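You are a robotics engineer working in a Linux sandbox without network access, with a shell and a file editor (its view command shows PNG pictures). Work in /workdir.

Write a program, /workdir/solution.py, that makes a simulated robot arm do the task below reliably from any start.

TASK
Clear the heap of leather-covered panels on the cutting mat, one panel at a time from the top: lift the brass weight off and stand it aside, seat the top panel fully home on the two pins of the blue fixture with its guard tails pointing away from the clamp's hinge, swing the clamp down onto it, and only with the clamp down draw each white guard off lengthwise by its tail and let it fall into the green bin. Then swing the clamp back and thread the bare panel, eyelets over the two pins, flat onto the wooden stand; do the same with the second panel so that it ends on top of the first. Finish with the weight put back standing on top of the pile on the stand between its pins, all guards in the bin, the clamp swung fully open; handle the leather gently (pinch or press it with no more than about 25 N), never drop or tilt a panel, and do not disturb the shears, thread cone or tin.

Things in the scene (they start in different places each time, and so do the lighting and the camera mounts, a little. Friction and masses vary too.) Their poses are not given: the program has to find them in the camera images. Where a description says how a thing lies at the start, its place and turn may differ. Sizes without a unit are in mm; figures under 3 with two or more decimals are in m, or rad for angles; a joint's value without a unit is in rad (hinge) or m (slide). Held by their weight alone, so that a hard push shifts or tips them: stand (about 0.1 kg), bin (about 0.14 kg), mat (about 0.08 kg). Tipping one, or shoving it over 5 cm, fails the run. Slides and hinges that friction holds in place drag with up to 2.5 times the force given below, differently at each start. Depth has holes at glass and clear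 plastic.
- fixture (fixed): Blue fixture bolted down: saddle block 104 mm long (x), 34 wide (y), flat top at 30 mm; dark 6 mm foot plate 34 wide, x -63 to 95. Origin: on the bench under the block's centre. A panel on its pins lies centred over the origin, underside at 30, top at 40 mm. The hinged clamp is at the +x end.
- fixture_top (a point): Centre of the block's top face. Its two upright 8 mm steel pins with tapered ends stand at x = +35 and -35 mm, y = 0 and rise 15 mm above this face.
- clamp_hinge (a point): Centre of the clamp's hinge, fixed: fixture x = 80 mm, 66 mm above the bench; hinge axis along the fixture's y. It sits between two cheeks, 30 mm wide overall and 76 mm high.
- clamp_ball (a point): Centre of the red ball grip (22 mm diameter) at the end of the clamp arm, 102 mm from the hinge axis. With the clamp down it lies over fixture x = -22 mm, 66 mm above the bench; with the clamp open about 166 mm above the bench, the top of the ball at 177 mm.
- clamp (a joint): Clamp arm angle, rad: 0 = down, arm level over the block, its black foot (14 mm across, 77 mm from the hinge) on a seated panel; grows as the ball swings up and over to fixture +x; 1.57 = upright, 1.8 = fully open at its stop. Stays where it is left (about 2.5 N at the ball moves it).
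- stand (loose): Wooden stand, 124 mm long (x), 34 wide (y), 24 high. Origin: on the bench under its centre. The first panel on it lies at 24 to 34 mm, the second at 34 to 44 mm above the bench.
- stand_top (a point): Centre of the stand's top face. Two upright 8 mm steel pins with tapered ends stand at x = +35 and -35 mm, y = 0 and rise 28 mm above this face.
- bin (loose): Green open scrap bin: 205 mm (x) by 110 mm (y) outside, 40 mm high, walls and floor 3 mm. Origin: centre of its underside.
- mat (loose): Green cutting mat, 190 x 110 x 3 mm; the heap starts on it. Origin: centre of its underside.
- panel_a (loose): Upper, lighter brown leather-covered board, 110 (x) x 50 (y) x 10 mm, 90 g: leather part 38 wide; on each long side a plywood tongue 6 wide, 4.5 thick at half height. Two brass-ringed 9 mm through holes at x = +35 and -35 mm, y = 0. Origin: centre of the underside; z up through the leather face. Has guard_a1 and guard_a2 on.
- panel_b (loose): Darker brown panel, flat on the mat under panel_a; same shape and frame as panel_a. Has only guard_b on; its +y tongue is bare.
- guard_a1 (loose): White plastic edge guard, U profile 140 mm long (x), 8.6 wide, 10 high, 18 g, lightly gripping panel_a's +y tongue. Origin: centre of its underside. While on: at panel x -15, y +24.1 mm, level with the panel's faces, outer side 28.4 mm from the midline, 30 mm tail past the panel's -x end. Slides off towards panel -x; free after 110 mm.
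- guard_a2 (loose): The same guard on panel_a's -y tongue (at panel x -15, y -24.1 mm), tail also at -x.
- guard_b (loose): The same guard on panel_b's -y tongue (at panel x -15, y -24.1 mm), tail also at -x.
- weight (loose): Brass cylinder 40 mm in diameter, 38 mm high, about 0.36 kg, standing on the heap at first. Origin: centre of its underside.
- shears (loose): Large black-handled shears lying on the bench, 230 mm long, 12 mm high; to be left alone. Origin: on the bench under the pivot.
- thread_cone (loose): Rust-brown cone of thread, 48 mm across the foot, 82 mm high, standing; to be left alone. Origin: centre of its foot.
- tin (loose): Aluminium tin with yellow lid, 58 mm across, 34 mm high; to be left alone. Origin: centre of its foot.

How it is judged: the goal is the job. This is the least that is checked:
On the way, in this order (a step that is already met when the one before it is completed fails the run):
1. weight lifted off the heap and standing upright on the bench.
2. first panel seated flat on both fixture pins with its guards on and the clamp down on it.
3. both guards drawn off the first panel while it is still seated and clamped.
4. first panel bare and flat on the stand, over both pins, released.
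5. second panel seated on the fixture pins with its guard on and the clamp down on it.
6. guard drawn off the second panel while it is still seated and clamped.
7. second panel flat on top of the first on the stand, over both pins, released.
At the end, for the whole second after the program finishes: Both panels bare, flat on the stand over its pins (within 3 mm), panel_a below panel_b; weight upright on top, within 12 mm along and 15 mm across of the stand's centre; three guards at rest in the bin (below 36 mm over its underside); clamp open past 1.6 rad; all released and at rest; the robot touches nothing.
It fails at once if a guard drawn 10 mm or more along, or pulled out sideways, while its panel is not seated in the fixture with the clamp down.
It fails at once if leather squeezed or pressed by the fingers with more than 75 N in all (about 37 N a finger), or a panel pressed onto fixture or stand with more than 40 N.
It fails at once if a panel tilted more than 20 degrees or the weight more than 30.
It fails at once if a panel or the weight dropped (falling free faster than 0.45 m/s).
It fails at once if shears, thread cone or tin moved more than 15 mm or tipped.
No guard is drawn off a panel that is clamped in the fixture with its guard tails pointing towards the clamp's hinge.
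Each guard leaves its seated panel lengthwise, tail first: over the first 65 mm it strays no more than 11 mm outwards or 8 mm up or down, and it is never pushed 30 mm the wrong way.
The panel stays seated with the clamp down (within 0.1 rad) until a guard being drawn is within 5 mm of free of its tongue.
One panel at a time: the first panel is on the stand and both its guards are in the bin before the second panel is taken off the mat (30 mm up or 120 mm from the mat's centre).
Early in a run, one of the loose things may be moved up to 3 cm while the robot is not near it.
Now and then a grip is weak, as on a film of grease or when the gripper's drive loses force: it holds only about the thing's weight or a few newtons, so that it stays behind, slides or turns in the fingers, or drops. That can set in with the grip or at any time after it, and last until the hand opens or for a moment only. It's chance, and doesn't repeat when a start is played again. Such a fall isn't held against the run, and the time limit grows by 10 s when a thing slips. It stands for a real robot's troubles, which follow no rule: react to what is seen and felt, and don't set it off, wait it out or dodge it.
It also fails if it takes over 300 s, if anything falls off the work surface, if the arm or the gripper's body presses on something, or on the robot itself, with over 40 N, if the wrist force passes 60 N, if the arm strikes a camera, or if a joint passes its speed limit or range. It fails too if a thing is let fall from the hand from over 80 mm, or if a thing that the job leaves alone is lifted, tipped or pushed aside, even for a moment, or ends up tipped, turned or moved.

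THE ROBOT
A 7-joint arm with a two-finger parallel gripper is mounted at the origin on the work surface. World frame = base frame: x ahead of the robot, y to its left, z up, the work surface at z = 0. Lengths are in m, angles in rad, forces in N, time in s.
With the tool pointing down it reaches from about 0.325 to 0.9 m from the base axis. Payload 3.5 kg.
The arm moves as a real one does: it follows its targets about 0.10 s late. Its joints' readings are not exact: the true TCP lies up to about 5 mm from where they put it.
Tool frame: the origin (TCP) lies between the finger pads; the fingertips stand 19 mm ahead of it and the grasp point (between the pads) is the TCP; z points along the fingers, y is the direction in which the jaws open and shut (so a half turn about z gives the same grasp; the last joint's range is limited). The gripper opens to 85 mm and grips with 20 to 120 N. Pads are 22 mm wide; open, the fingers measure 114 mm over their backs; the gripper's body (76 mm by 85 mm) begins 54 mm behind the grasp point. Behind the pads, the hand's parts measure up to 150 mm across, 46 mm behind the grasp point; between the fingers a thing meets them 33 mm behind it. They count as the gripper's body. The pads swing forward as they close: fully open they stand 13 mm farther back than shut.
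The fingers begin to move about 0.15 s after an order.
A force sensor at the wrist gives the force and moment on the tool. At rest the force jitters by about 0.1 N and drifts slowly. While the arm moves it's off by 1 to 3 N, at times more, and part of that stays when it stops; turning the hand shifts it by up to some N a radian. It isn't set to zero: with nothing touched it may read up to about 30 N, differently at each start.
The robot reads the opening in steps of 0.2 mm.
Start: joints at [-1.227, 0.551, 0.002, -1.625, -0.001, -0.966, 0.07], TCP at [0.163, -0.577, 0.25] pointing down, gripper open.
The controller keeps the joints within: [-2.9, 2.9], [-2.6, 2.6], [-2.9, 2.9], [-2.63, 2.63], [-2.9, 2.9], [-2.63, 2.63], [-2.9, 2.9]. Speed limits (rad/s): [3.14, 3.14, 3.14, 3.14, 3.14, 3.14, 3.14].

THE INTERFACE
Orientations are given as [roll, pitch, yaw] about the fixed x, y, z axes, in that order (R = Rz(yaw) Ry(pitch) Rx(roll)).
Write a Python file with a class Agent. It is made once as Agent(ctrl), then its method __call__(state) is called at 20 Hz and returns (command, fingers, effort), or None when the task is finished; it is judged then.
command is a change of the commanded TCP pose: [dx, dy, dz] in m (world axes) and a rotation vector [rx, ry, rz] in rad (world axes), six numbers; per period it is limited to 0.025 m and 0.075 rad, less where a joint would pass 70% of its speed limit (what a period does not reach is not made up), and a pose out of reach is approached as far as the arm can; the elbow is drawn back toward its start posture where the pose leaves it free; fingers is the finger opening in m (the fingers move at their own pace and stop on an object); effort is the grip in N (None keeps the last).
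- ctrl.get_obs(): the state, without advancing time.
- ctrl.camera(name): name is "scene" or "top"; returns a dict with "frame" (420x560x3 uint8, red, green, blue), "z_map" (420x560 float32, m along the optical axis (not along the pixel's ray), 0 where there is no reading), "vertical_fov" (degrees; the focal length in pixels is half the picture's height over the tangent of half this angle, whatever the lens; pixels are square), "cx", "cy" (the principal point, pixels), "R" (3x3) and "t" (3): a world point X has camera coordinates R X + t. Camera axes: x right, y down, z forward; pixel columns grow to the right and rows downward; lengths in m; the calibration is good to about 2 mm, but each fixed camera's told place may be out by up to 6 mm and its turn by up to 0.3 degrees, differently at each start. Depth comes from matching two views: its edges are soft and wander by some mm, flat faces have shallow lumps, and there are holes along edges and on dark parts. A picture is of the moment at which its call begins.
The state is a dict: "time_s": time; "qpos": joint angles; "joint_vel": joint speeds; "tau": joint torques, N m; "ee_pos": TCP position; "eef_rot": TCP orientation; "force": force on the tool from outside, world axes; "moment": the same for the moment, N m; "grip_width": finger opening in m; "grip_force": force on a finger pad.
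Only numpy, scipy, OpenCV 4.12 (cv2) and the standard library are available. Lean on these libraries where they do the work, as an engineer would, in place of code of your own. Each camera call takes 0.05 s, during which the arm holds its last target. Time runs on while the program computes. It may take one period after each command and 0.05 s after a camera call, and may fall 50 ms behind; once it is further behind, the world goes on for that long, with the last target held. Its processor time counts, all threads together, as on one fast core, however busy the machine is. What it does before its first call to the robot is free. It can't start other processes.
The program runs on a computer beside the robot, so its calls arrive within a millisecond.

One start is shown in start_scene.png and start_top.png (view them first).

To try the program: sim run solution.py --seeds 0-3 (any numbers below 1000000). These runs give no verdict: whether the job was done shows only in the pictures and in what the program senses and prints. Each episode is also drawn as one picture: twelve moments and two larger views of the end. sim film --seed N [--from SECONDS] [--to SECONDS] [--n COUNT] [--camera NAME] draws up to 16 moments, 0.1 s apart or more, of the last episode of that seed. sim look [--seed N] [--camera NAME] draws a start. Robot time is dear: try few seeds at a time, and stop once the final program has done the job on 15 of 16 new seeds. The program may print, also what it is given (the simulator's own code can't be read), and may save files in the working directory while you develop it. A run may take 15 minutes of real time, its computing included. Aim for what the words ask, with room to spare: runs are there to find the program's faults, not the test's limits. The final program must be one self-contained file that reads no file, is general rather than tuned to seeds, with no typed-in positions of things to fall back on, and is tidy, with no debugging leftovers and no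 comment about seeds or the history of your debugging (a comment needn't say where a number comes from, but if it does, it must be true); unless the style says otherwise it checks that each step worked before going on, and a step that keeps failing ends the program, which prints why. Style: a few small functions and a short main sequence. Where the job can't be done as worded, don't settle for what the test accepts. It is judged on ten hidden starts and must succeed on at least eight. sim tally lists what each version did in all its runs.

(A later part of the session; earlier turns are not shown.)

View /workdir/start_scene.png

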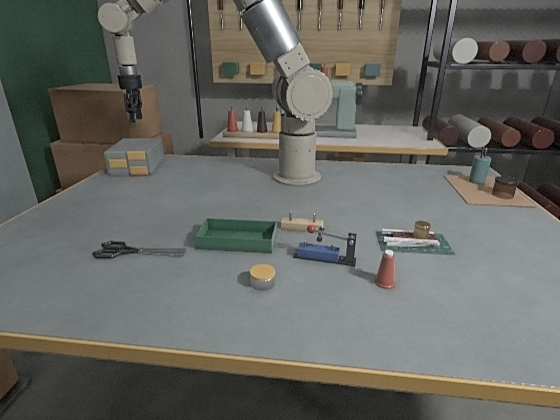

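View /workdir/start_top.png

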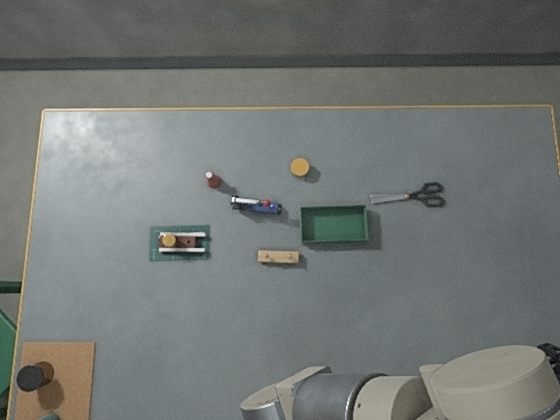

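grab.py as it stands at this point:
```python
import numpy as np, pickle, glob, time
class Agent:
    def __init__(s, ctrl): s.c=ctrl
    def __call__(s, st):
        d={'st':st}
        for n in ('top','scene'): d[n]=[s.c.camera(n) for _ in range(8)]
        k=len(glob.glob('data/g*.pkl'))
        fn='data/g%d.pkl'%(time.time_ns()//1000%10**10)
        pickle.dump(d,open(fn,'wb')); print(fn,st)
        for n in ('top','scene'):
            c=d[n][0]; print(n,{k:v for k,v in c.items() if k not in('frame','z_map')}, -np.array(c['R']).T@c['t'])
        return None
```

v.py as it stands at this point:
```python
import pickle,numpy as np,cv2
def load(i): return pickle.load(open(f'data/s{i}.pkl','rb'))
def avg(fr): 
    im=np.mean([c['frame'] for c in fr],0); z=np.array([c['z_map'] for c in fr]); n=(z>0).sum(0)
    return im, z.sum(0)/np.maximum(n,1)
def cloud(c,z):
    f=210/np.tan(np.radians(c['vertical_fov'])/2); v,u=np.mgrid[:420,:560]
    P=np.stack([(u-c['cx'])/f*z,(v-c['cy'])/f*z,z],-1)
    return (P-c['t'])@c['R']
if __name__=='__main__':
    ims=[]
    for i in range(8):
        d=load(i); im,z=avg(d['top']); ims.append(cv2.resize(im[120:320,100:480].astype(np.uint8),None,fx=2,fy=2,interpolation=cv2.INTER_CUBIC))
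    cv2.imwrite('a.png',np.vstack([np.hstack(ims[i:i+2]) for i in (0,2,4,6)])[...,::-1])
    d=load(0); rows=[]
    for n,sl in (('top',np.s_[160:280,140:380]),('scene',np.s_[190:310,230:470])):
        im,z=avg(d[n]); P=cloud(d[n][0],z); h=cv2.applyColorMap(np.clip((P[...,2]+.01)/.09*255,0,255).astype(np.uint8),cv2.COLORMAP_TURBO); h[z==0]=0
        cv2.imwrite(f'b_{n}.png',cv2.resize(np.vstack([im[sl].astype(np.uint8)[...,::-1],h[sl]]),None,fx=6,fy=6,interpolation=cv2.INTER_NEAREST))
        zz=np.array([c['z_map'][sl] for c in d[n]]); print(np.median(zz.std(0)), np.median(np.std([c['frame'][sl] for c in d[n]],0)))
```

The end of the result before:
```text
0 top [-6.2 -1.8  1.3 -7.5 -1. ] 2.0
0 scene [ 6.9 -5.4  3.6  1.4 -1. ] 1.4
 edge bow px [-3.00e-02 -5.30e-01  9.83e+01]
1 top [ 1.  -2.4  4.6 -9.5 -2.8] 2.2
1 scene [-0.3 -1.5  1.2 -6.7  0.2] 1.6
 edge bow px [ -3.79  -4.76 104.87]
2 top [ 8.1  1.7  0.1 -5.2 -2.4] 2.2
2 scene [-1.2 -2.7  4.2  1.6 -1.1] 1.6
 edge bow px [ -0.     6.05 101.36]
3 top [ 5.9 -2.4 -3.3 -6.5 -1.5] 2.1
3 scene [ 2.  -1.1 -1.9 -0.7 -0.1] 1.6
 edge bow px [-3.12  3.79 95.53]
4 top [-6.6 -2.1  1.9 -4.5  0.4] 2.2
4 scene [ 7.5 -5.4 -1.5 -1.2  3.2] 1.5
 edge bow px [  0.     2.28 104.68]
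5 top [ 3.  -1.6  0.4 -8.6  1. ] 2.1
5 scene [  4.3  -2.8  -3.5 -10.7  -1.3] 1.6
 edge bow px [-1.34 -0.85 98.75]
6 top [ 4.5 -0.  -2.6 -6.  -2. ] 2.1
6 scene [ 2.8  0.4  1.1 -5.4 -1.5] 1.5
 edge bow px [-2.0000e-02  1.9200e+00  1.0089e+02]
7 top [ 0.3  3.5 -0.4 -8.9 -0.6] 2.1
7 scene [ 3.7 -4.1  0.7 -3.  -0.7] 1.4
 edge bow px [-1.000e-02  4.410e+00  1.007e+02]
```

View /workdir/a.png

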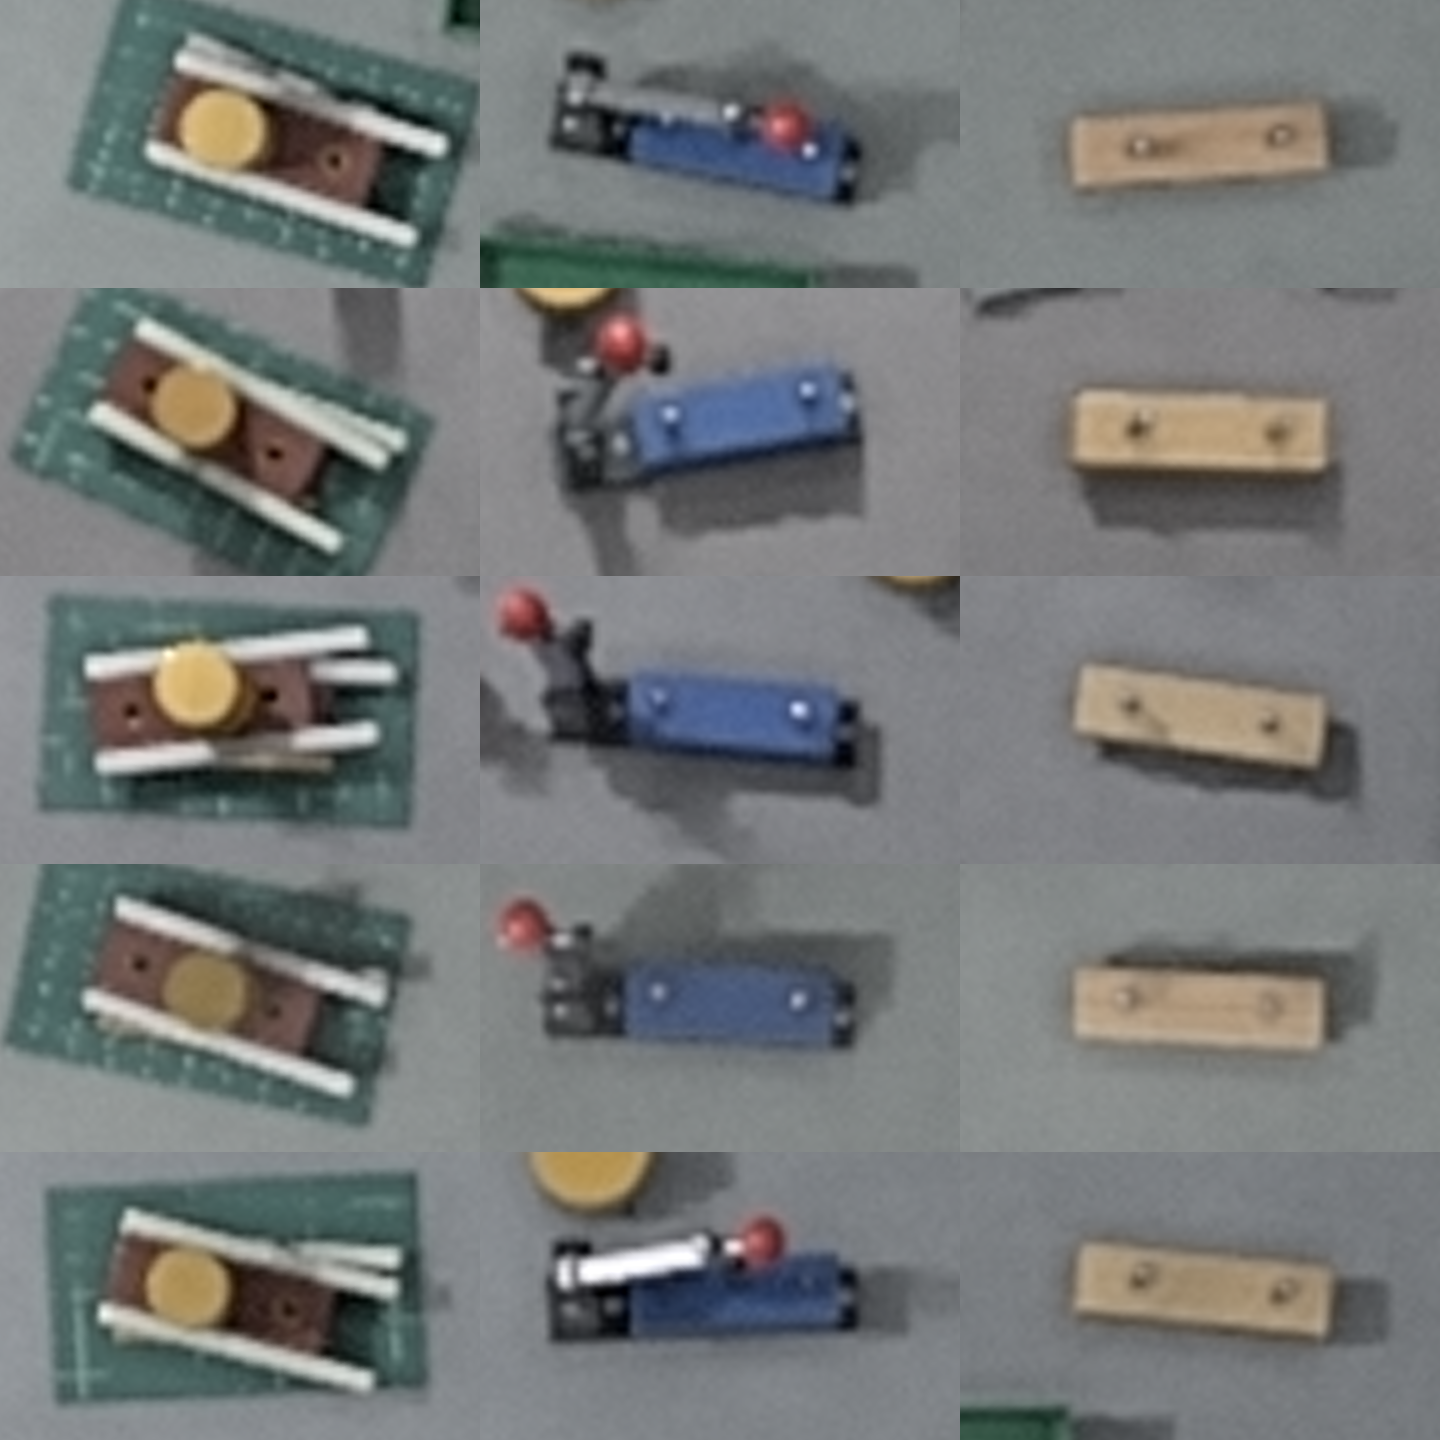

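```bash
cd /workdir; cat > grab.py <<'E'
import pickle
class Agent:
    def __init__(s, ctrl): s.c=ctrl
    def __call__(s, st):
        pickle.dump({n:[s.c.camera(n) for _ in range(3)] for n in ('top','scene')},open('data/last.pkl','wb'))
E
for s in 14 15 22 28 30 32 37 41 16 45; do sim run grab.py --seeds $s | head -1; mv data/last.pkl data/s$s.pkl; done
cat > v3.py <<'E'
from v import *
rows=[]
for i in (0,1,6,41,37,16):
    d=load(i); im,z=avg(d['top'][:3]); im=im[130:300,130:450]
    wb=im/np.median(im.reshape(-1,3),0); L=wb.mean(-1); n=wb/L[...,None]
    fs=[L/2,(n[...,0]-n[...,1])+.5,(n[...,1]-n[...,2])+.5]
    rows.append(np.hstack([im[...,::-1].astype(np.uint8)]+[cv2.applyColorMap((np.clip(np.round(f*10)/10,0,1)*255).astype(np.uint8),cv2.COLORMAP_TURBO) for f in fs]))
rows.append(cv2.applyColorMap((np.round(np.tile(np.linspace(0,1,1280),(15,1))*10)/10*255).astype(np.uint8),cv2.COLORMAP_TURBO))
cv2.imwrite('a.png',cv2.resize(np.vstack(rows),None,fx=1.5,fy=1.5,interpolation=0))
E
python3 v3.py
```

View /workdir/a.png

```text
seed 14: ran (1.6 s)
seed 15: ran (1.6 s)
seed 22: ran (1.6 s)
seed 28: ran (1.6 s)
seed 30: ran (1.6 s)
seed 32: ran (1.6 s)
seed 37: ran (1.6 s)
seed 41: ran (1.6 s)
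seed 16: ran (1.6 s)
seed 45: ran (1.6 s)
```

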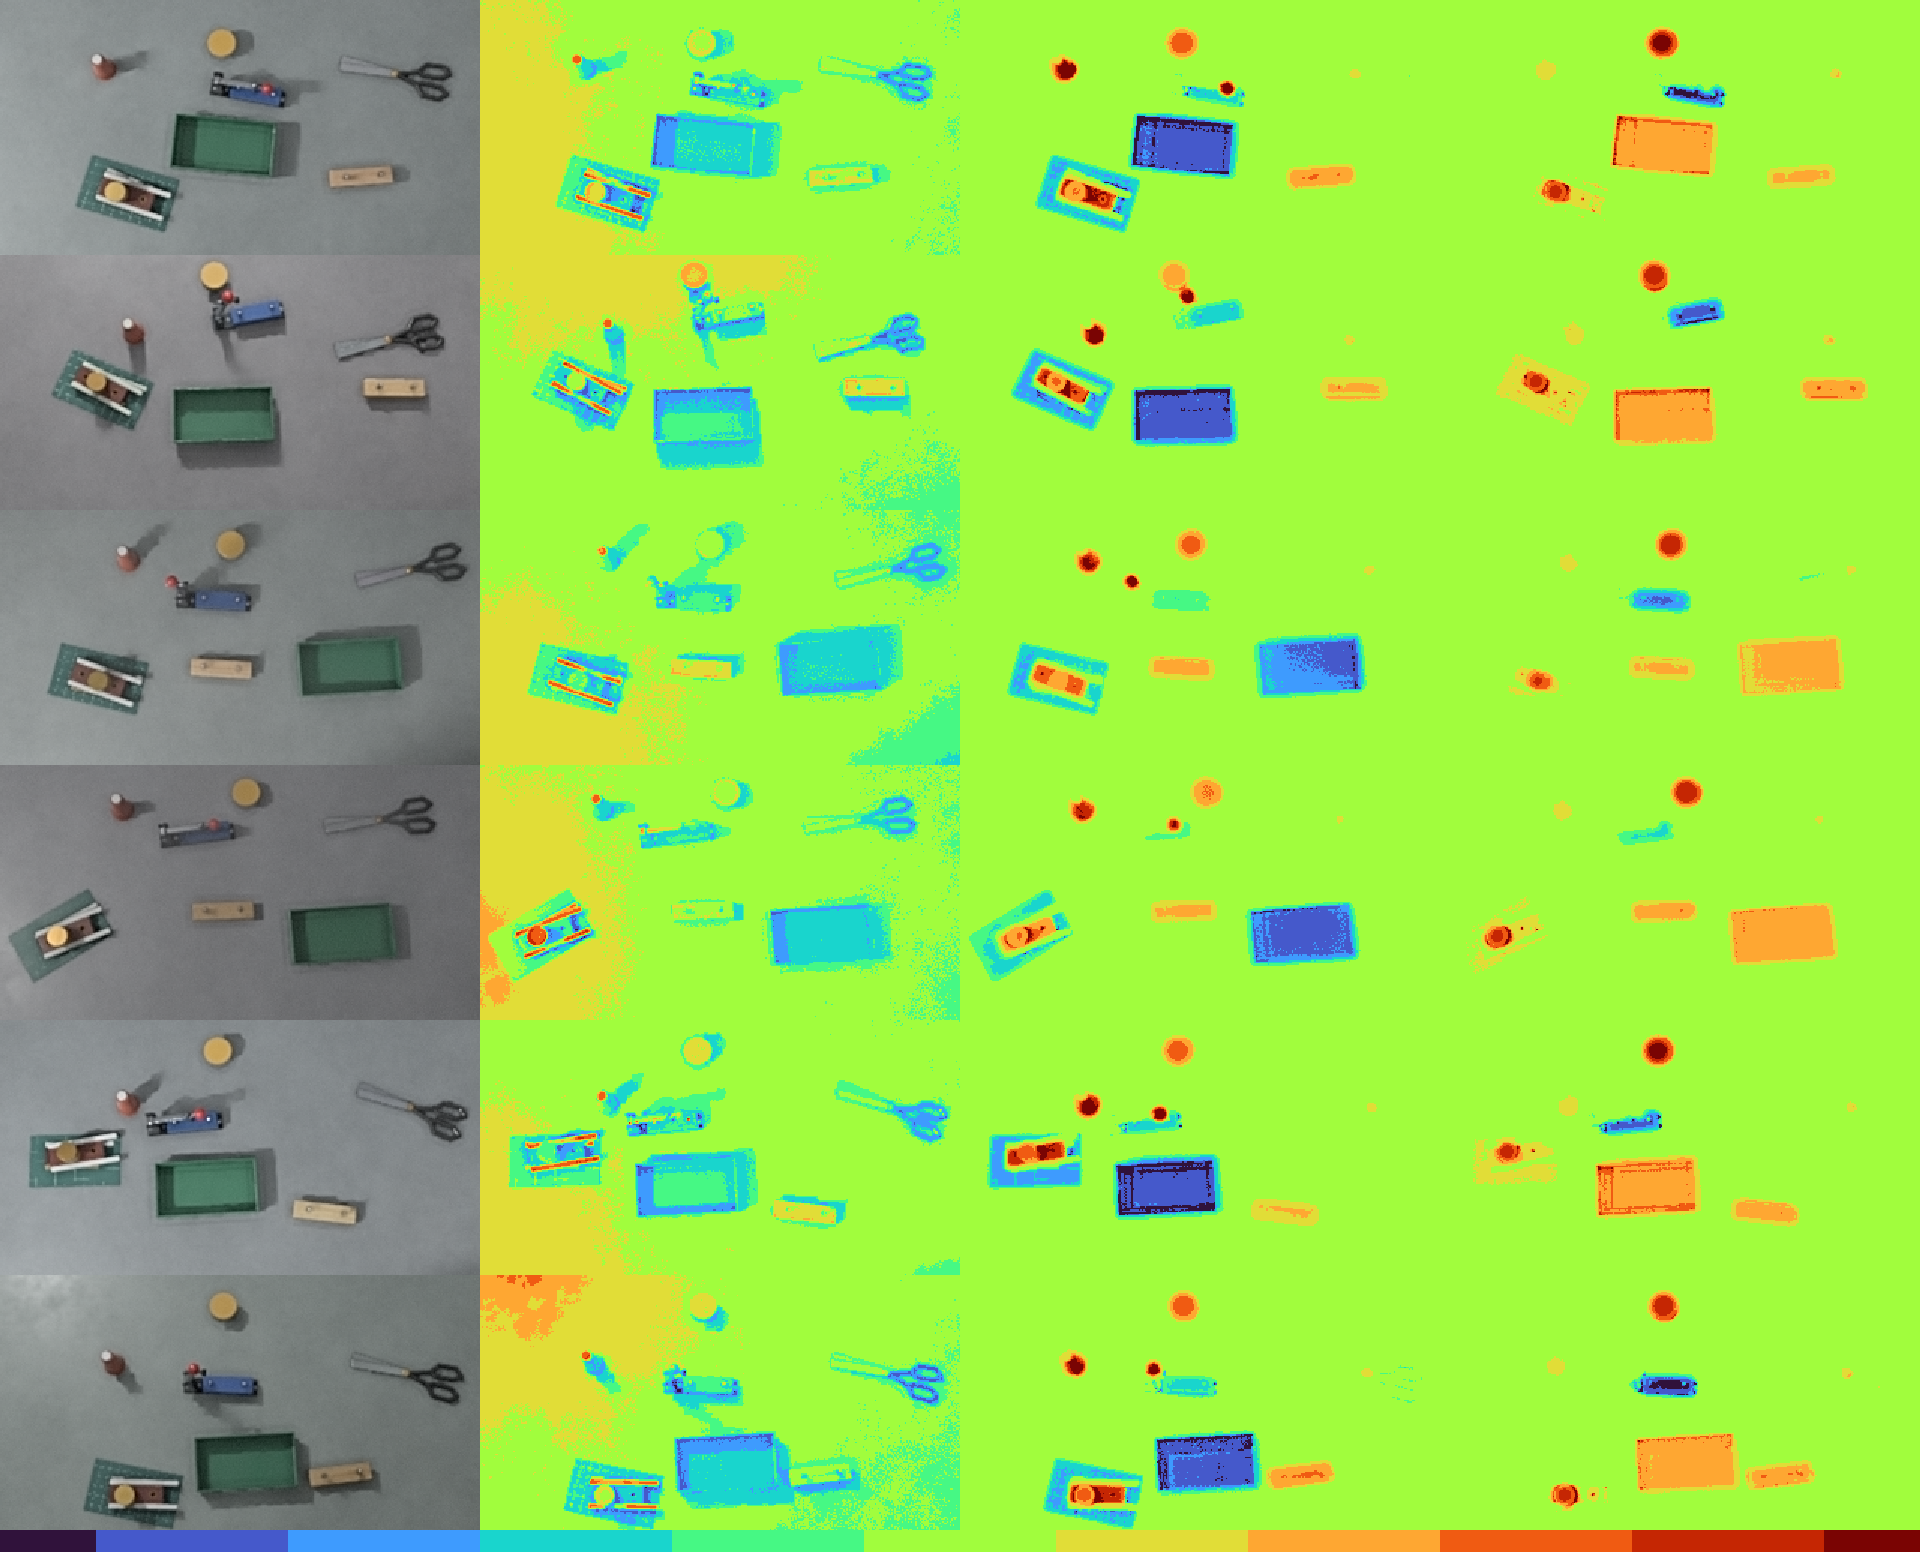

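```bash
cd /workdir; cat > p1_vision.py <<'E'
"""Strip the edge guards off a heap of leather panels and pile the panels on a stand.

The top camera finds the things; touch then ties the camera's picture to the arm's own
coordinates. Each step is a generator that yields one command per control period.
Poses on the bench are arrays [x, y, yaw]. Units: m, rad, N, s.
"""
import cv2
import numpy as np
from scipy import ndimage, optimize
from scipy.spatial.transform import Rotation

cv2.setNumThreads(1)
MM = 1e-3
DT = 0.05

# Sizes of the things.
PIN_X, PIN_D = 35 * MM, 8 * MM
BLOCK_W, FIXTURE_TOP, FIXTURE_PIN = 34 * MM, 30 * MM, 15 * MM
STAND_TOP, STAND_PIN = 24 * MM, 28 * MM
HINGE_X, HINGE_Z, LEVER, BALL_D, CLAMP_OPEN = 80 * MM, 66 * MM, 102 * MM, 22 * MM, 1.8
PANEL_T, MAT_T, TONGUE_Y = 10 * MM, 3 * MM, 25 * MM
GUARD_Y, GUARD_W, GUARD_L = 24.1 * MM, 8.6 * MM, 140 * MM
WEIGHT_D, WEIGHT_H = 40 * MM, 38 * MM
BIN_HALF, BIN_H = np.array([102.5, 55.0]) * MM, 40 * MM


class Failed(Exception):
    """A step did not work."""


# ---------------------------------------------------------------- plane geometry

def turn(yaw):
    c, s = np.cos(yaw), np.sin(yaw)
    return np.array([[c, -s], [s, c]])


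def wrap(angle, period=2 * np.pi):
    return (angle + period / 2) % period - period / 2


def to_world(pose, xy):
    return np.asarray(xy) @ turn(pose[2]).T + pose[:2]


def to_local(pose, xy):
    return (np.asarray(xy) - pose[:2]) @ turn(pose[2])


def shifted(pose, x=0.0, y=0.0, yaw=0.0):
    return np.r_[to_world(pose, (x, y)), pose[2] + yaw]


def dist(a, b):
    return np.linalg.norm(np.asarray(a)[..., :2] - np.asarray(b)[..., :2], axis=-1)


# ---------------------------------------------------------------- vision

class View:
    """A few averaged pictures, with colours and heights taken relative to the bench."""

    def __init__(self, shots):
        cam = shots[0]
        self.R, self.t = np.asarray(cam["R"]), np.asarray(cam["t"])
        rows, cols = cam["z_map"].shape
        self.focal = rows / 2 / np.tan(np.radians(cam["vertical_fov"]) / 2)
        self.centre = np.array([cam["cx"], cam["cy"]])
        self.eye = -self.R.T @ self.t
        v, u = np.mgrid[:rows, :cols]
        self.rays = (np.dstack([(u - cam["cx"]) / self.focal, (v - cam["cy"]) / self.focal,
                                np.ones_like(u)]) @ self.R).astype(np.float32)
        depths = np.array([s["z_map"] for s in shots])
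        count = (depths > 0).sum(0)
        depth = depths.sum(0) / np.maximum(count, 1)
        holes = count == 0
        depth[holes] = cv2.dilate(depth, np.ones((5, 5)))[holes]
        points = self.eye + self.rays * depth[..., None]
        self.xy = points[..., :2]
        x, y, z = np.moveaxis(points, -1, 0)
        self.reach = (depth > 0) & (x > 0.2) & (np.hypot(x, y) < 0.95) & (abs(y) < 0.6) & (z > -0.03)
        bench = (self.reach & (abs(z) < 0.02))[::4, ::4]
        basis = np.dstack([np.ones_like(x), x, y])
        a, b = basis[::4, ::4][bench], z[::4, ::4][bench]
        keep = np.ones(len(b), bool)
        for _ in range(3):
            plane = np.linalg.lstsq(a[keep], b[keep], rcond=None)[0]
            keep = abs(b - a @ plane) < 5 * MM
        self.height = (z - basis @ plane).astype(np.float32)
        image = np.mean([s["frame"] for s in shots], axis=0, dtype=np.float32)
        self.rgb = image / np.median(image[::4, ::4][bench], axis=0)
        self.light = self.rgb.mean(2)
        self.red = (self.rgb[..., 0] - self.rgb[..., 1]) / (self.light + 0.02)
        self.yellow = (self.rgb[..., 1] - self.rgb[..., 2]) / (self.light + 0.02)
        # Thin, bright and colourless, as the guards are.
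        self.white = cv2.morphologyEx(self.rgb.min(2), cv2.MORPH_TOPHAT, np.ones((9, 9)))

    def pixel(self, xy, z):
        p = np.asarray(xy) @ self.R[:, :2].T + np.multiply.outer(z, self.R[:, 2]) + self.t
        return p[..., :2] / p[..., 2:] * self.focal + self.centre

    def on_plane(self, mask, z):
        rays = self.rays[mask]
        return self.eye[:2] + rays[:, :2] * (z - self.eye[2]) / rays[:, 2:]

    def sample(self, image, xy, z):
        """The image at a two-dimensional array of bench points at height z."""
        return cv2.remap(image, self.pixel(xy, z).astype(np.float32), None, cv2.INTER_CUBIC)

    def blobs(self, mask, least):
        """Connected patches within reach as (mask, height of the top), largest first."""
        n, labels, stats, _ = cv2.connectedComponentsWithStats((mask & self.reach).astype(np.uint8))
        order = 1 + np.argsort(-stats[1:, cv2.CC_STAT_AREA])
        masks = [labels == i for i in order[:12] if stats[i, cv2.CC_STAT_AREA] >= least]
        return [(m, np.percentile(self.height[m], 70)) for m in masks]


def grid(x0, x1, y0, y1, step=2.0):
    """Points filling a rectangle given in mm."""
    return np.dstack(np.meshgrid(np.arange(x0, x1 + 0.01, step), np.arange(y0, y1 + 0.01, step))) * MM


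def mean_over(view, image, pose, box, z):
    return view.sample(image, to_world(pose, grid(*box)), z).mean()


def bounding_box(points):
    """Pose, length and width of the smallest rectangle around the points."""
    centre, (a, b), angle = cv2.minAreaRect((points / MM).astype(np.float32))
    yaw = np.radians(angle) + (np.pi / 2 if b > a else 0)
    return np.r_[np.array(centre) * MM, yaw], max(a, b) * MM, min(a, b) * MM


def match(view, layers, z, near, radius, yaws):
    """Best pose and score of a pattern: layers of (image, [(box in mm, weight), ...])."""
    size = 100
    x, y = np.moveaxis(grid(-size, size, -size, size), -1, 0)
    span = size + 2 * round(radius / MM / 2)
    around = grid(-span, span, -span, span)
    patterns = []
    for _, boxes in layers:
        pattern = np.zeros(x.shape, np.float32)
        for (x0, x1, y0, y1), weight in boxes:
            inside = (x >= x0 * MM) & (x <= x1 * MM) & (y >= y0 * MM) & (y <= y1 * MM)
            pattern[inside] += weight / inside.sum()
        patterns.append(pattern)
    best = None, -np.inf
    for yaw in yaws:
        frame = np.r_[near[:2], yaw]
        uv = view.pixel(to_world(frame, around), z).astype(np.float32)
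        score = sum(cv2.matchTemplate(cv2.remap(image, uv, None, cv2.INTER_LINEAR), p, cv2.TM_CCORR)
                    for (image, _), p in zip(layers, patterns))
        _, top, _, at = cv2.minMaxLoc(score)
        if top > best[1]:
            best = shifted(frame, *(2 * np.array(at) - (span - size)) * MM), top
    return best


def box_edges(x0, x1, y0, y1, z, sides="xXyY"):
    """Short pieces of a rectangle's outline (mm) as rows [x, y, nx, ny, half length, z]."""
    rows = []
    for side in sides:
        along_y = side in "xX"
        lo, hi = (y0, y1) if along_y else (x0, x1)
        cuts = np.linspace(lo + 2, hi - 2, max(1, round((hi - lo) / 14)) + 1)
        at = dict(x=x0, X=x1, y=y0, Y=y1)[side]
        sign = 1 if side.isupper() else -1
        for a, b in zip(cuts, cuts[1:]):
            place = [at * MM, (a + b) / 2 * MM, sign, 0] if along_y else [(a + b) / 2 * MM, at * MM, 0, sign]
            rows.append(place + [(b - a) / 2 * MM, z])
    return rows


def fit_edges(view, pose, groups):
    """Refine a pose on groups of (image, edge pieces); each image falls off outward at its edges."""
    across = np.arange(-4.5, 4.6, 0.5) * MM
    for _ in range(3):
        rows, shifts, weights = [], [], []
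        for image, edges in groups:
            e = np.array(edges)
            normal, tangent = e[:, 2:4], e[:, [3, 2]] * [-1, 1]
            slope = 0
            for along in np.linspace(-0.8, 0.8, 5):
                line = (e[:, :2] + tangent * e[:, 4:5] * along)[:, None] + normal[:, None] * across[:, None]
                slope = slope - np.gradient(view.sample(image, to_world(pose, line), e[:, 5:6]), axis=1)
            slope = np.maximum(slope, 1e-9)
            peak = slope.max(1)
            crest = np.maximum(slope - 0.6 * peak[:, None], 0)
            shifts.append(crest @ across / crest.sum(1))
            weights.append(np.minimum(peak / np.percentile(peak, 75), 1))
            rows.append(np.c_[normal, e[:, 0] * e[:, 3] - e[:, 1] * e[:, 2]])
        a, b, w = np.vstack(rows), np.concatenate(shifts), np.concatenate(weights)
        step = np.zeros(3)
        for _ in range(5):
            k = w / np.sqrt(1 + ((b - a @ step) / MM) ** 2)
            step = np.linalg.lstsq(a * k[:, None], b * k, rcond=None)[0]
        pose = shifted(pose, *step)
    return pose


def block_edges(view, pose, half_x, half_y, top, foot):
    """A block's silhouette: the foot of the sides that face the camera, the top of the others."""
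    ex, ey = to_local(pose, view.eye[:2]) / MM
    facing = dict(x=ex < -half_x, X=ex > half_x, y=ey < -half_y, Y=ey > half_y)
    return [row for side, seen in facing.items()
            for row in box_edges(-half_x, half_x, -half_y, half_y, foot if seen else top, side)]


def find_fixture(view):
    blue = -view.yellow - view.red
    found = [m for m, h in view.blobs(view.yellow < -0.07, 40) if 10 * MM < h < 90 * MM]
    if not found:
        raise Failed("the fixture is not in sight")
    rough, _, _ = bounding_box(view.on_plane(found[0], FIXTURE_TOP))
    dark = np.clip(1 - view.light, 0, 1)
    layers = [(np.clip(blue / np.median(blue[found[0]]), 0, 1), [((-52, 52, -17, 17), 1)]),
              (dark, [((56, 92, -14, 14), 0.2)]),
              (view.height, [((70, 90, -15, 15), 4)])]
    yaws = rough[2] + np.radians(np.r_[-12:13:2, 168:193:2])
    pose, _ = match(view, layers, 24 * MM, rough, 20 * MM, yaws)
    return fit_edges(view, pose, [(blue, block_edges(view, pose, 52, 17, FIXTURE_TOP, 6 * MM))])


def find_clamp(view, fixture):
    """The clamp's angle, from where the red ball shows on its arc; None if it does not show."""
    angles = np.arange(-0.1, 1.9, 0.01)
    x, z = ball_place(angles)
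    centres = to_world(fixture, np.c_[x, 0 * x])
    disc = grid(-6, 6, -6, 6, 3).reshape(-1, 2)
    score = view.sample(view.red, centres[:, None] + disc, z[:, None]).mean(1)
    raised = view.sample(view.height, centres[:, None] + disc, z[:, None]).max(1) > z - 30 * MM
    score = score * raised
    crest = np.maximum(score - 0.8 * score.max(), 0) * (abs(angles - angles[score.argmax()]) < 0.3)
    return None if score.max() < 0.2 else crest @ angles / crest.sum()


def ball_place(angle):
    """The ball's x and z in the fixture's frame."""
    return HINGE_X - LEVER * np.cos(angle), HINGE_Z + LEVER * np.sin(angle)


def find_stand(view):
    wood = view.red + view.yellow
    for mask, height in view.blobs((view.red > 0.06) & (view.yellow > 0.08) & (view.red < 0.33), 200):
        pose, length, width = bounding_box(view.on_plane(mask, STAND_TOP))
        if 12 * MM < height < 36 * MM and 110 * MM < length < 145 * MM and 25 * MM < width < 50 * MM:
            return fit_edges(view, pose, [(wood, block_edges(view, pose, 62, 17, STAND_TOP, 8 * MM))])
    raise Failed("the stand is not in sight")


def find_bin(view):
    green = (view.red < -0.12) & (view.yellow > 0.12)
    for mask, _ in view.blobs(green, 900):
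        pose, length, width = bounding_box(view.on_plane(mask, BIN_H))
        rim = np.array(box_edges(-101, 101, -53, 53, BIN_H))[None, :, :2]
        if view.sample(view.height, to_world(pose, rim), BIN_H).mean() > 6 * MM and length > 0.19:
            return fit_edges(view, pose, [(-view.red, block_edges(view, pose, 102.5, 55, BIN_H, 0))])
    raise Failed("the bin is not in sight")


def find_weight(view, levels):
    """Centre of the brass weight, and which of the given levels it stands on."""
    best = None, None, 0.12
    ring = np.linspace(0, 2 * np.pi, 24, endpoint=False)
    spokes = np.c_[np.cos(ring), np.sin(ring)]
    for mask, height in view.blobs((view.yellow > 0.22) & (view.red > 0.05), 60):
        level = min(levels, key=lambda z: abs(z + WEIGHT_H - height))
        top = level + WEIGHT_H
        if abs(top - height) > 12 * MM:
            continue
        pose = np.r_[np.median(view.on_plane(mask, top), axis=0), 0]
        circles = pose[:2] + spokes * np.array([8, 14, 26])[:, None, None] * MM
        brass = np.median(view.sample(view.yellow, circles, top), axis=1)
        score = brass[:2].min() - 1.5 * brass[2]
        if score > best[2]:
            best = pose, level, score
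    pose, level, _ = best
    if pose is None:
        raise Failed("the weight is not in sight")
    edges = np.c_[spokes * WEIGHT_D / 2, spokes, np.full(24, 2 * MM), np.full(24, level + WEIGHT_H)]
    brass = view.rgb[..., 0] + view.rgb[..., 1] - 2 * view.rgb[..., 2]
    return fit_edges(view, pose, [(brass, edges)])[:2], level


def leather_patches(view):
    """Middle and height of each brown patch that is low enough to be a panel."""
    brown = (view.red > 0.13) & (view.red > 1.6 * view.yellow) & (view.height < 0.07)
    return [(view.on_plane(m, h).mean(0), h) for m, h in view.blobs(brown, 200) if h < 55 * MM]


def fit_panel(view, near, top, sides):
    """Pose of a panel whose face is at height `top`, with guards on the given sides (+1, -1)."""
    leather = np.clip(view.red - 0.5 * view.yellow, 0, 0.25) * 4
    bars = [(-85, 55, s * 24.1 - 4.3, s * 24.1 + 4.3) for s in sides]
    layers = [(leather, [((-55, 55, -18, 18), 1)]), (np.clip(view.white, 0, 0.8), [(b, 1.5) for b in bars])]
    pose, _ = match(view, layers, top, near, 24 * MM, np.radians(np.arange(0, 360, 6)))
    pose, _ = match(view, layers, top, pose, 10 * MM, pose[2] + np.radians(np.arange(-5, 6)))
    if mean_over(view, leather, pose, (-50, 50, -14, 14), top) < 0.5:
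        raise Failed("the panel is not in sight")
    white = view.rgb.min(2)
    groups = [(view.red, box_edges(-55, 55, -19, 19, top, "xXyY" if not sides else "yY" if len(sides) < 2 else ""))]
    groups = [g for g in groups if g[1]]
    for s, bar in zip(sides, bars):
        groups.append((white, box_edges(*bar, top, "y" if s > 0 else "Y")))
        groups.append((white, box_edges(*bar, top - 1 * MM, "xX") * 3))
    return fit_edges(view, pose, groups)
E
cat > t1.py <<'E'
from p1_vision import *
import pickle,time,sys
def draw(img,v,pose,box,z,col=(0,0,255)):
    x0,x1,y0,y1=box; p=to_world(pose,np.array([[x0,y0],[x1,y0],[x1,y1],[x0,y1]])*MM)
    cv2.polylines(img,[(((v.pixel(p,z)+.5)*S-.5)*16).astype(np.int32)],True,col,1,cv2.LINE_AA,4)
S=3
ims=[]
for i in (0,1,2,3,4,5,6,7,14,15,16,22,28,30,32,37,41,45):
    d=pickle.load(open(f'data/s{i}.pkl','rb')); T=[time.process_time()]
    v=View(d['top'][:3]);T.append(time.process_time())
    f=find_fixture(v);T.append(time.process_time()); a=find_clamp(v,f); s=find_stand(v); b=find_bin(v); w,l=find_weight(v,[0,.023]);T.append(time.process_time())
    p=fit_panel(v,w,.023,(1,-1)) ;T.append(time.process_time())
    bl=to_local(f,b[:2])
    print(i,'fix',f.round(3),'clamp',round(a,2),'w',l,(to_local(p,w)/MM).round(),'bin',(bl/MM).round(),np.degrees(wrap(b[2]-f[2],np.pi)).round(),len(leather_patches(v)),np.diff(T).round(2))
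    img=cv2.resize(d['top'][0]['frame'][...,::-1],None,fx=S,fy=S,interpolation=cv2.INTER_CUBIC)
    draw(img,v,f,(-52,52,-17,17),.03);draw(img,v,f,(70,90,-15,15),.076);x,z=ball_place(a);draw(img,v,shifted(f,x),(-11,11,-11,11),z,(0,255,0))
    draw(img,v,s,(-62,62,-17,17),.024);draw(img,v,b,(-102,102,-55,55),.04);draw(img,v,np.r_[w,0],(-20,20,-20,20),l+.038)
    draw(img,v,p,(-85,55,-28.4,28.4),.023)
    ims.append(img[140*S:310*S,130*S:450*S])
cv2.imwrite('a.png',np.vstack([np.hstack(ims[i:i+2]) for i in (0,2,4,6)]))
cv2.imwrite('b.png',np.vstack([np.hstack(ims[i:i+2]) for i in (8,10,14,16)]))
E
python3 t1.py
```

```text
0 fix [ 0.623 -0.041  1.316] clamp 0.39 w 0.023 [16.  2.] bin [ 40. 111.] 9.0 2 [0.04 0.07 0.01 0.15]
Traceback (most recent call last):
  File "/workdir/t1.py", line 11, in <module>
    f=find_fixture(v);T.append(time.process_time()); a=find_clamp(v,f); s=find_stand(v); b=find_bin(v); w,l=find_weight(v,[0,.023]);T.append(time.process_time())
                                                                                                            ~~~~~~~~~~~^^^^^^^^^^^^
  File "/workdir/p1_vision.py", line 279, in find_weight
    raise Failed("the weight is not in sight")
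p1_vision.Failed: the weight is not in sight
```

```bash
cd /workdir; cat > t2.py <<'E'
from p1_vision import *
import pickle
for i in (0,1,2,3,4,5,6,7,14,15,16,22,28,30,32,37,41,45):
    v=View(pickle.load(open(f'data/s{i}.pkl','rb'))['top'][:3])
    print(i,[(int(m.sum()),int(h*1e3),int(np.percentile(v.height[m],90)*1e3),np.median(v.yellow[m]).round(2).item().__round__(2),round(float(np.median(v.red[m])),2)) for m,h in v.blobs((v.yellow>.22)&(v.red>.05),60)], [(p.round(2),int(h*1e3)) for p,h in leather_patches(v)])
E
python3 t2.py
```

```text
0 [(281, 34, 36, 0.39, 0.26), (206, 59, 63, 0.32, 0.24)] [(array([0.42, 0.2 ]), 22), (array([0.69, 0.27]), 36)]
1 [(260, 30, 32, 0.35, 0.19), (201, 56, 60, 0.33, 0.24), (181, 23, 25, 0.24, 0.16)] []
2 [(285, 33, 35, 0.39, 0.23), (208, 57, 59, 0.33, 0.25), (133, 25, 27, 0.23, 0.21)] [(array([0.68, 0.29]), 31)]
3 [(283, 34, 36, 0.4, 0.23), (206, 56, 61, 0.35, 0.23), (64, 24, 26, 0.23, 0.17)] []
4 [(271, 33, 35, 0.39, 0.26), (209, 57, 61, 0.33, 0.25)] []
5 [(285, 31, 32, 0.39, 0.22), (230, 56, 61, 0.36, 0.21)] []
6 [(234, 32, 34, 0.36, 0.25), (136, 59, 62, 0.29, 0.21)] []
7 [(285, 31, 34, 0.4, 0.22), (206, 58, 60, 0.34, 0.2), (149, 23, 28, 0.24, 0.19)] []
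14 [(279, 30, 33, 0.39, 0.21), (204, 57, 61, 0.32, 0.2)] []
15 [(241, 33, 35, 0.33, 0.23), (133, 56, 58, 0.28, 0.23)] []
16 [(252, 33, 36, 0.35, 0.26), (199, 58, 61, 0.32, 0.26), (68, 24, 26, 0.23, 0.25)] [(array([0.39, 0.2 ]), 24)]
22 [(296, 31, 34, 0.38, 0.22), (205, 59, 62, 0.33, 0.23)] [(array([0.7 , 0.25]), 35)]
28 [(284, 31, 33, 0.39, 0.25), (208, 57, 60, 0.31, 0.23)] []
30 [(269, 33, 35, 0.37, 0.26), (161, 57, 60, 0.3, 0.22)] []
32 [(291, 30, 32, 0.42, 0.22), (228, 58, 61, 0.33, 0.2), (79, 25, 26, 0.23, 0.14)] []
37 [(283, 31, 33, 0.39, 0.24), (165, 60, 63, 0.32, 0.28)] [(array([0.67, 0.25]), 32), (array([0.57, 0.33]), 22)]
41 [(255, 33, 35, 0.37, 0.22), (210, 53, 60, 0.32, 0.23)] []
45 [(291, 33, 35, 0.39, 0.25), (243, 26, 29, 0.24, 0.18), (194, 56, 59, 0.33, 0.31)] [(array([0.66, 0.27]), 40)]
```

```bash
cd /workdir; python3 - <<'E'
s=open('p1_vision.py').read()
a=s.index('def find_weight'); b=s.index('def fit_panel')
s=s[:a]+'''def find_weight(view, levels):
    """Centre of the brass weight, and which of the given levels it stands on."""
    brass = view.rgb[..., 0] + view.rgb[..., 1] - 2 * view.rgb[..., 2]
    ring = np.linspace(0, 2 * np.pi, 24, endpoint=False)
    spokes = np.c_[np.cos(ring), np.sin(ring)]
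    for mask, _ in view.blobs((view.yellow > 0.18) & (view.red > 0.05), 60):
        shine = np.percentile(brass[mask & (view.height > view.height[mask].max() - 8 * MM)], 70)
        face = mask & (brass > 0.6 * shine) & (view.height > view.height[mask].max() - 30 * MM)
        height = np.percentile(view.height[face], 80)
        level = min(levels, key=lambda z: abs(z + WEIGHT_H - height))
        top = level + WEIGHT_H
        pose, length, width = bounding_box(view.on_plane(face, top))
        if abs(top - height) < 9 * MM and width > 28 * MM and length < 48 * MM:
            edges = np.c_[spokes * WEIGHT_D / 2, spokes, np.full(24, 2 * MM), np.full(24, top)]
            return fit_edges(view, pose, [(brass, edges)])[:2], level
    raise Failed("the weight is not in sight")


def leather_patches(view):
    """Middle and height of each brown patch that is low enough to be a panel."""
    brown = (view.red > 0.13) & (view.red > 1.5 * view.yellow)
    return [(view.on_plane(m, h).mean(0), h) for m, h in view.blobs(brown, 200)
            if view.height[m].max() < h + 15 * MM < 75 * MM]


'''+s[b:]
open('p1_vision.py','w').write(s)
E
python3 t1.py
```

View /workdir/b.png

```text
0 fix [ 0.623 -0.041  1.316] clamp 0.39 w 0.023 [16.  2.] bin [ 40. 111.] 9.0 0 [0.04 0.08 0.01 0.15]
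1 fix [ 0.712 -0.03   1.745] clamp 1.38 w 0.023 [ 1. -0.] bin [108. 207.] -10.0 0 [0.03 0.07 0.01 0.15]
2 fix [0.595 0.014 1.374] clamp 1.35 w 0.023 [4. 3.] bin [-66. 156.] 7.0 0 [0.03 0.07 0.01 0.15]
3 fix [ 0.688 -0.028  1.72 ] clamp 0.62 w 0.023 [8. 2.] bin [-29. 264.] -8.0 0 [0.03 0.07 0.01 0.16]
4 fix [0.6   0.122 1.387] clamp 0.81 w 0.023 [6. 1.] bin [-45. 123.] 10.0 0 [0.03 0.07 0.01 0.15]
5 fix [0.675 0.118 1.486] clamp 1.54 w 0.023 [-9. -1.] bin [-309.  188.] 2.0 0 [0.03 0.07 0.01 0.15]
6 fix [0.648 0.041 1.533] clamp 1.6 w 0.023 [-10.   2.] bin [-280.  122.] 6.0 0 [0.03 0.07 0.01 0.15]
7 fix [ 0.656 -0.046  1.545] clamp 0.73 w 0.023 [-20.   3.] bin [ 77. 122.] -0.0 0 [0.03 0.07 0.01 0.15]
14 fix [0.582 0.1   1.698] clamp 0.3 w 0.023 [-15.   2.] bin [-216.   59.] -12.0 0 [0.03 0.07 0.01 0.15]
15 fix [ 0.605 -0.014  1.373] clamp 0.66 w 0.023 [-12.  -2.] bin [-305.   26.] 15.0 0 [0.03 0.07 0.01 0.15]
16 fix [0.609 0.045 1.494] clamp 1.31 w 0.023 [15.  3.] bin [-56. 162.] 7.0 0 [0.03 0.07 0.01 0.15]
22 fix [ 0.608 -0.014  1.635] clamp 0.91 w 0.023 [-19.  -1.] bin [-248.   83.] -9.0 0 [0.03 0.07 0.01 0.16]
28 fix [0.658 0.099 1.397] clamp 1.63 w 0.023 [1. 3.] bin [-78. 134.] 13.0 0 [0.03 0.07 0.01 0.15]
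30 fix [ 0.584 -0.029  1.609] clamp 0.84 w 0.023 [-14.   3.] bin [-216.   58.] -0.0 0 [0.03 0.07 0.01 0.15]
32 fix [ 0.589 -0.004  1.505] clamp 1.51 w 0.023 [-3. -1.] bin [-255.   52.] 5.0 0 [0.03 0.07 0.01 0.16]
37 fix [0.631 0.127 1.65 ] clamp 0.12 w 0.023 [12.  2.] bin [-28. 134.] -2.0 1 [0.03 0.08 0.01 0.15]
41 fix [0.669 0.075 1.688] clamp 0.07 w 0.023 [8. 3.] bin [-250.  247.] -2.0 0 [0.03 0.07 0.01 0.16]
45 fix [ 0.661 -0.08   1.698] clamp 1.54 w 0.023 [-19.   1.] bin [-222.  146.] -3.0 0 [0.04 0.07 0.02 0.15]
```

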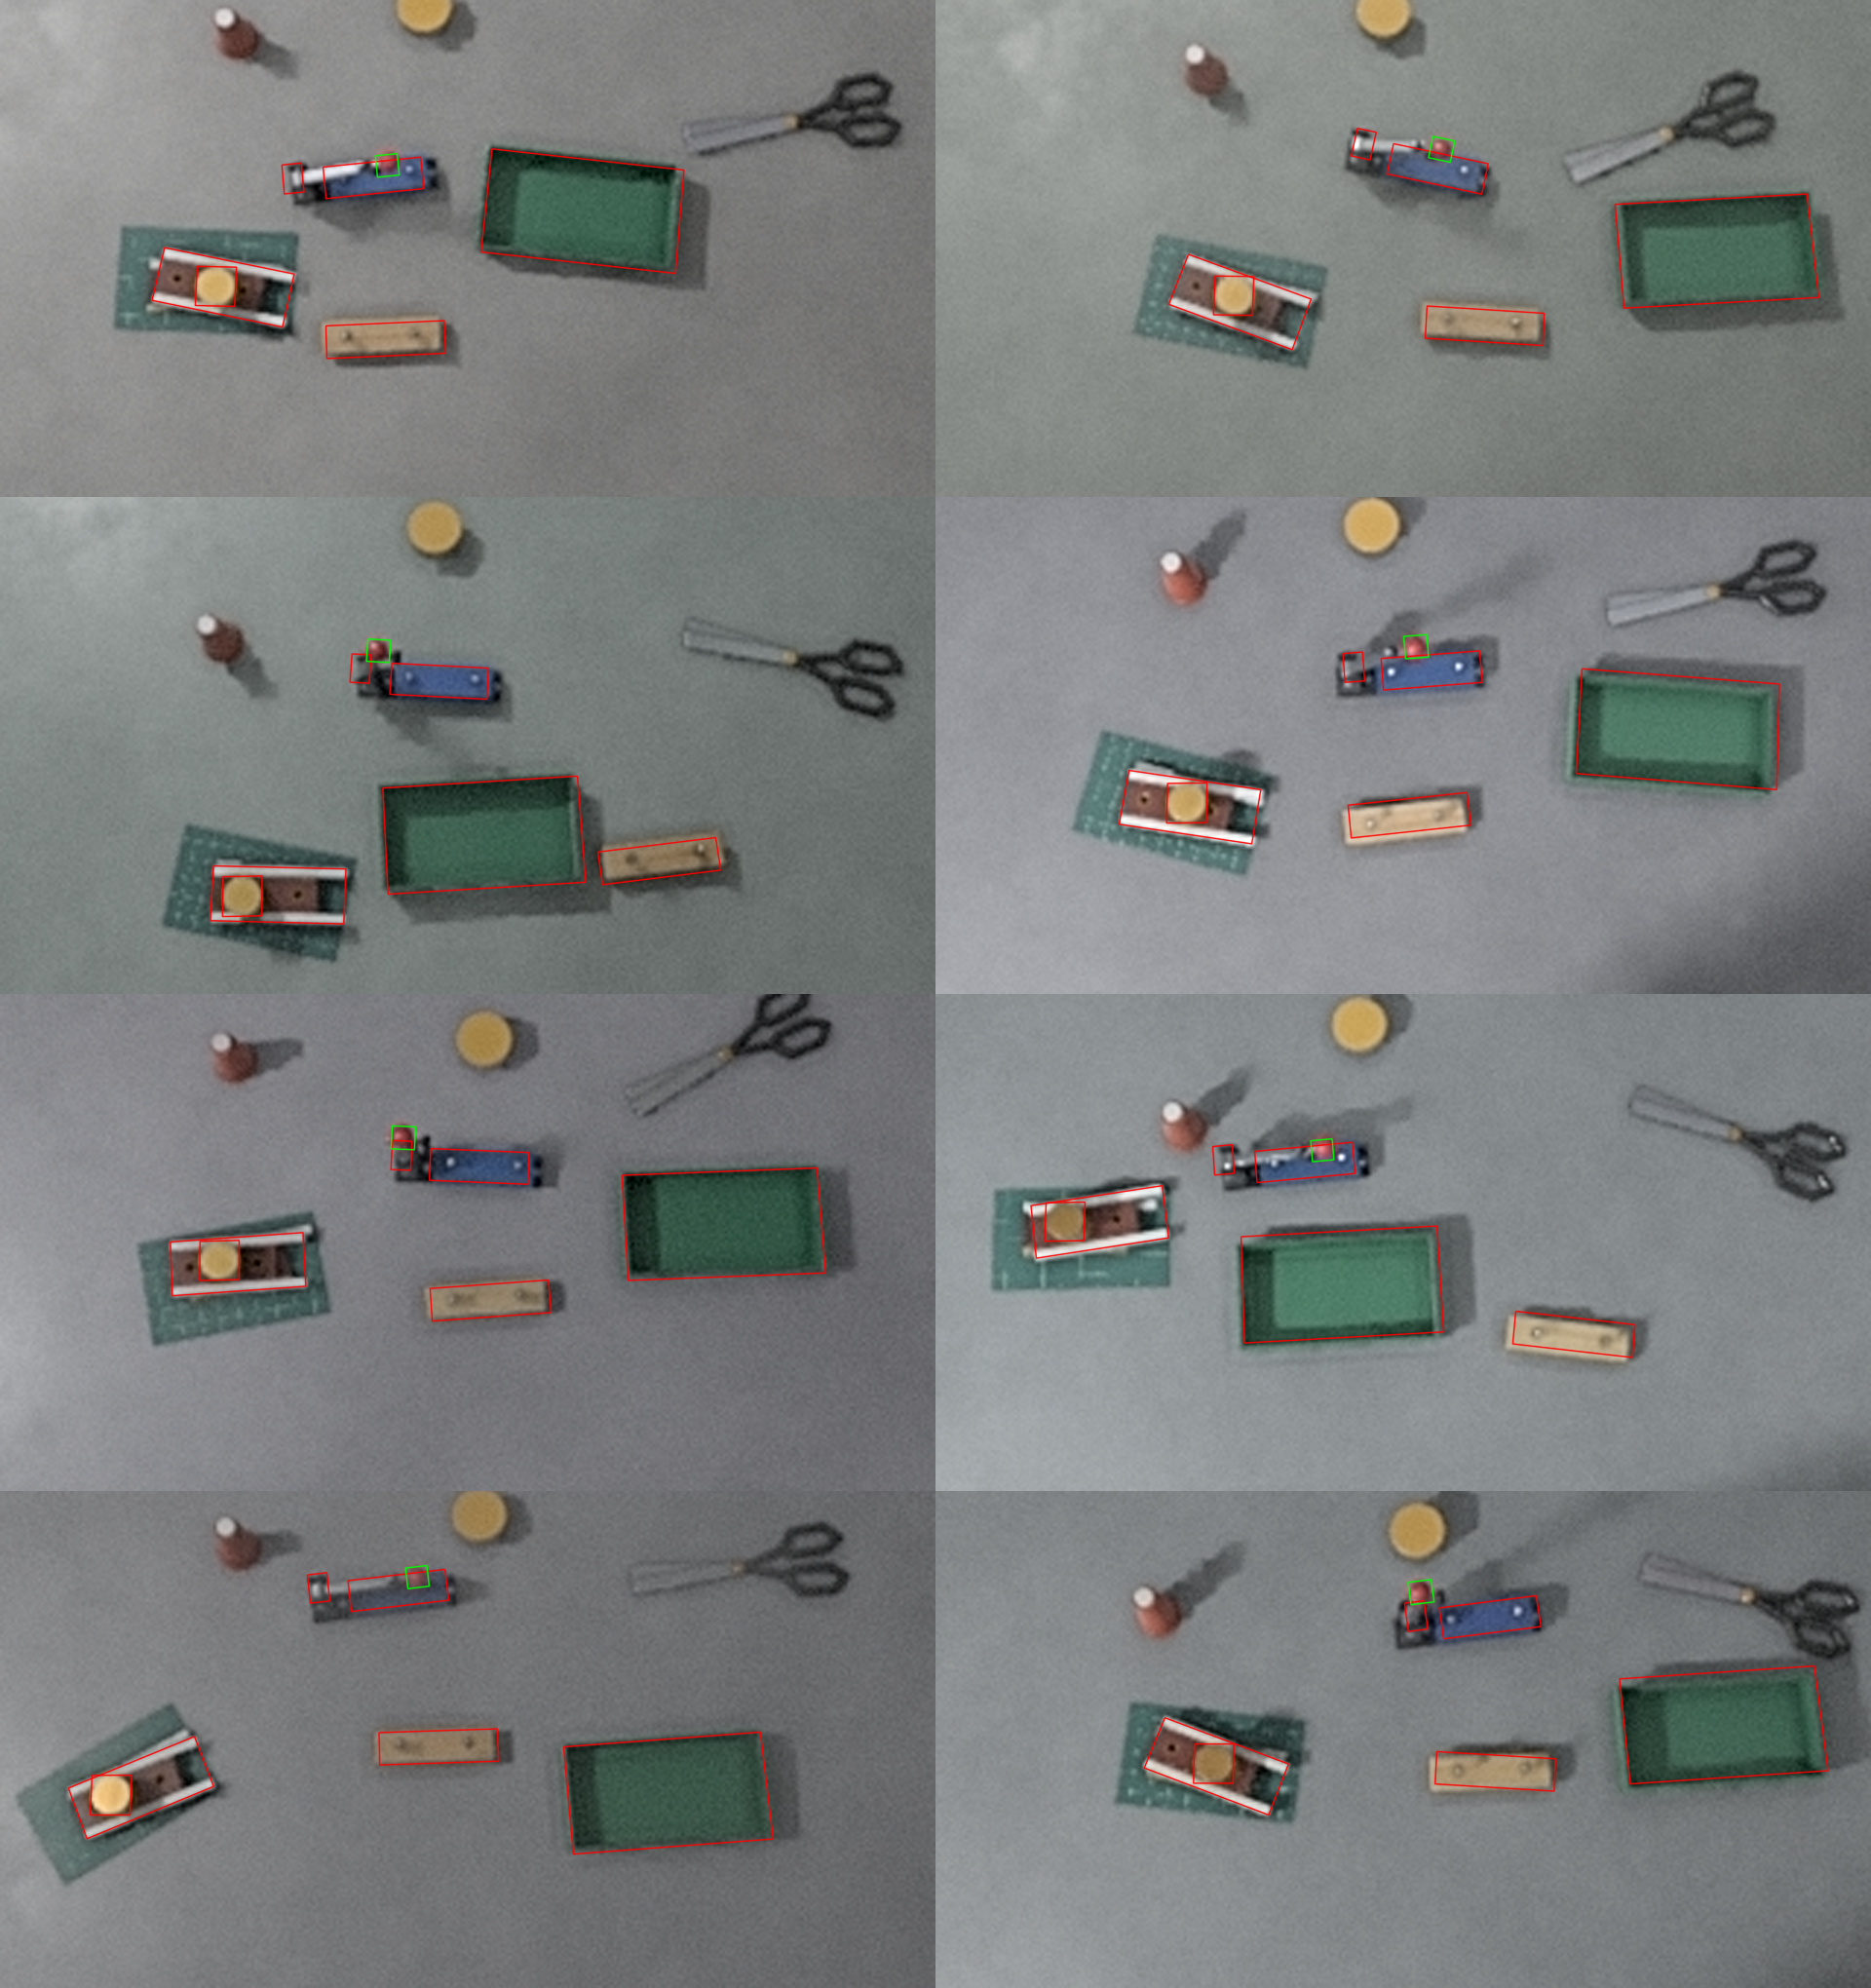

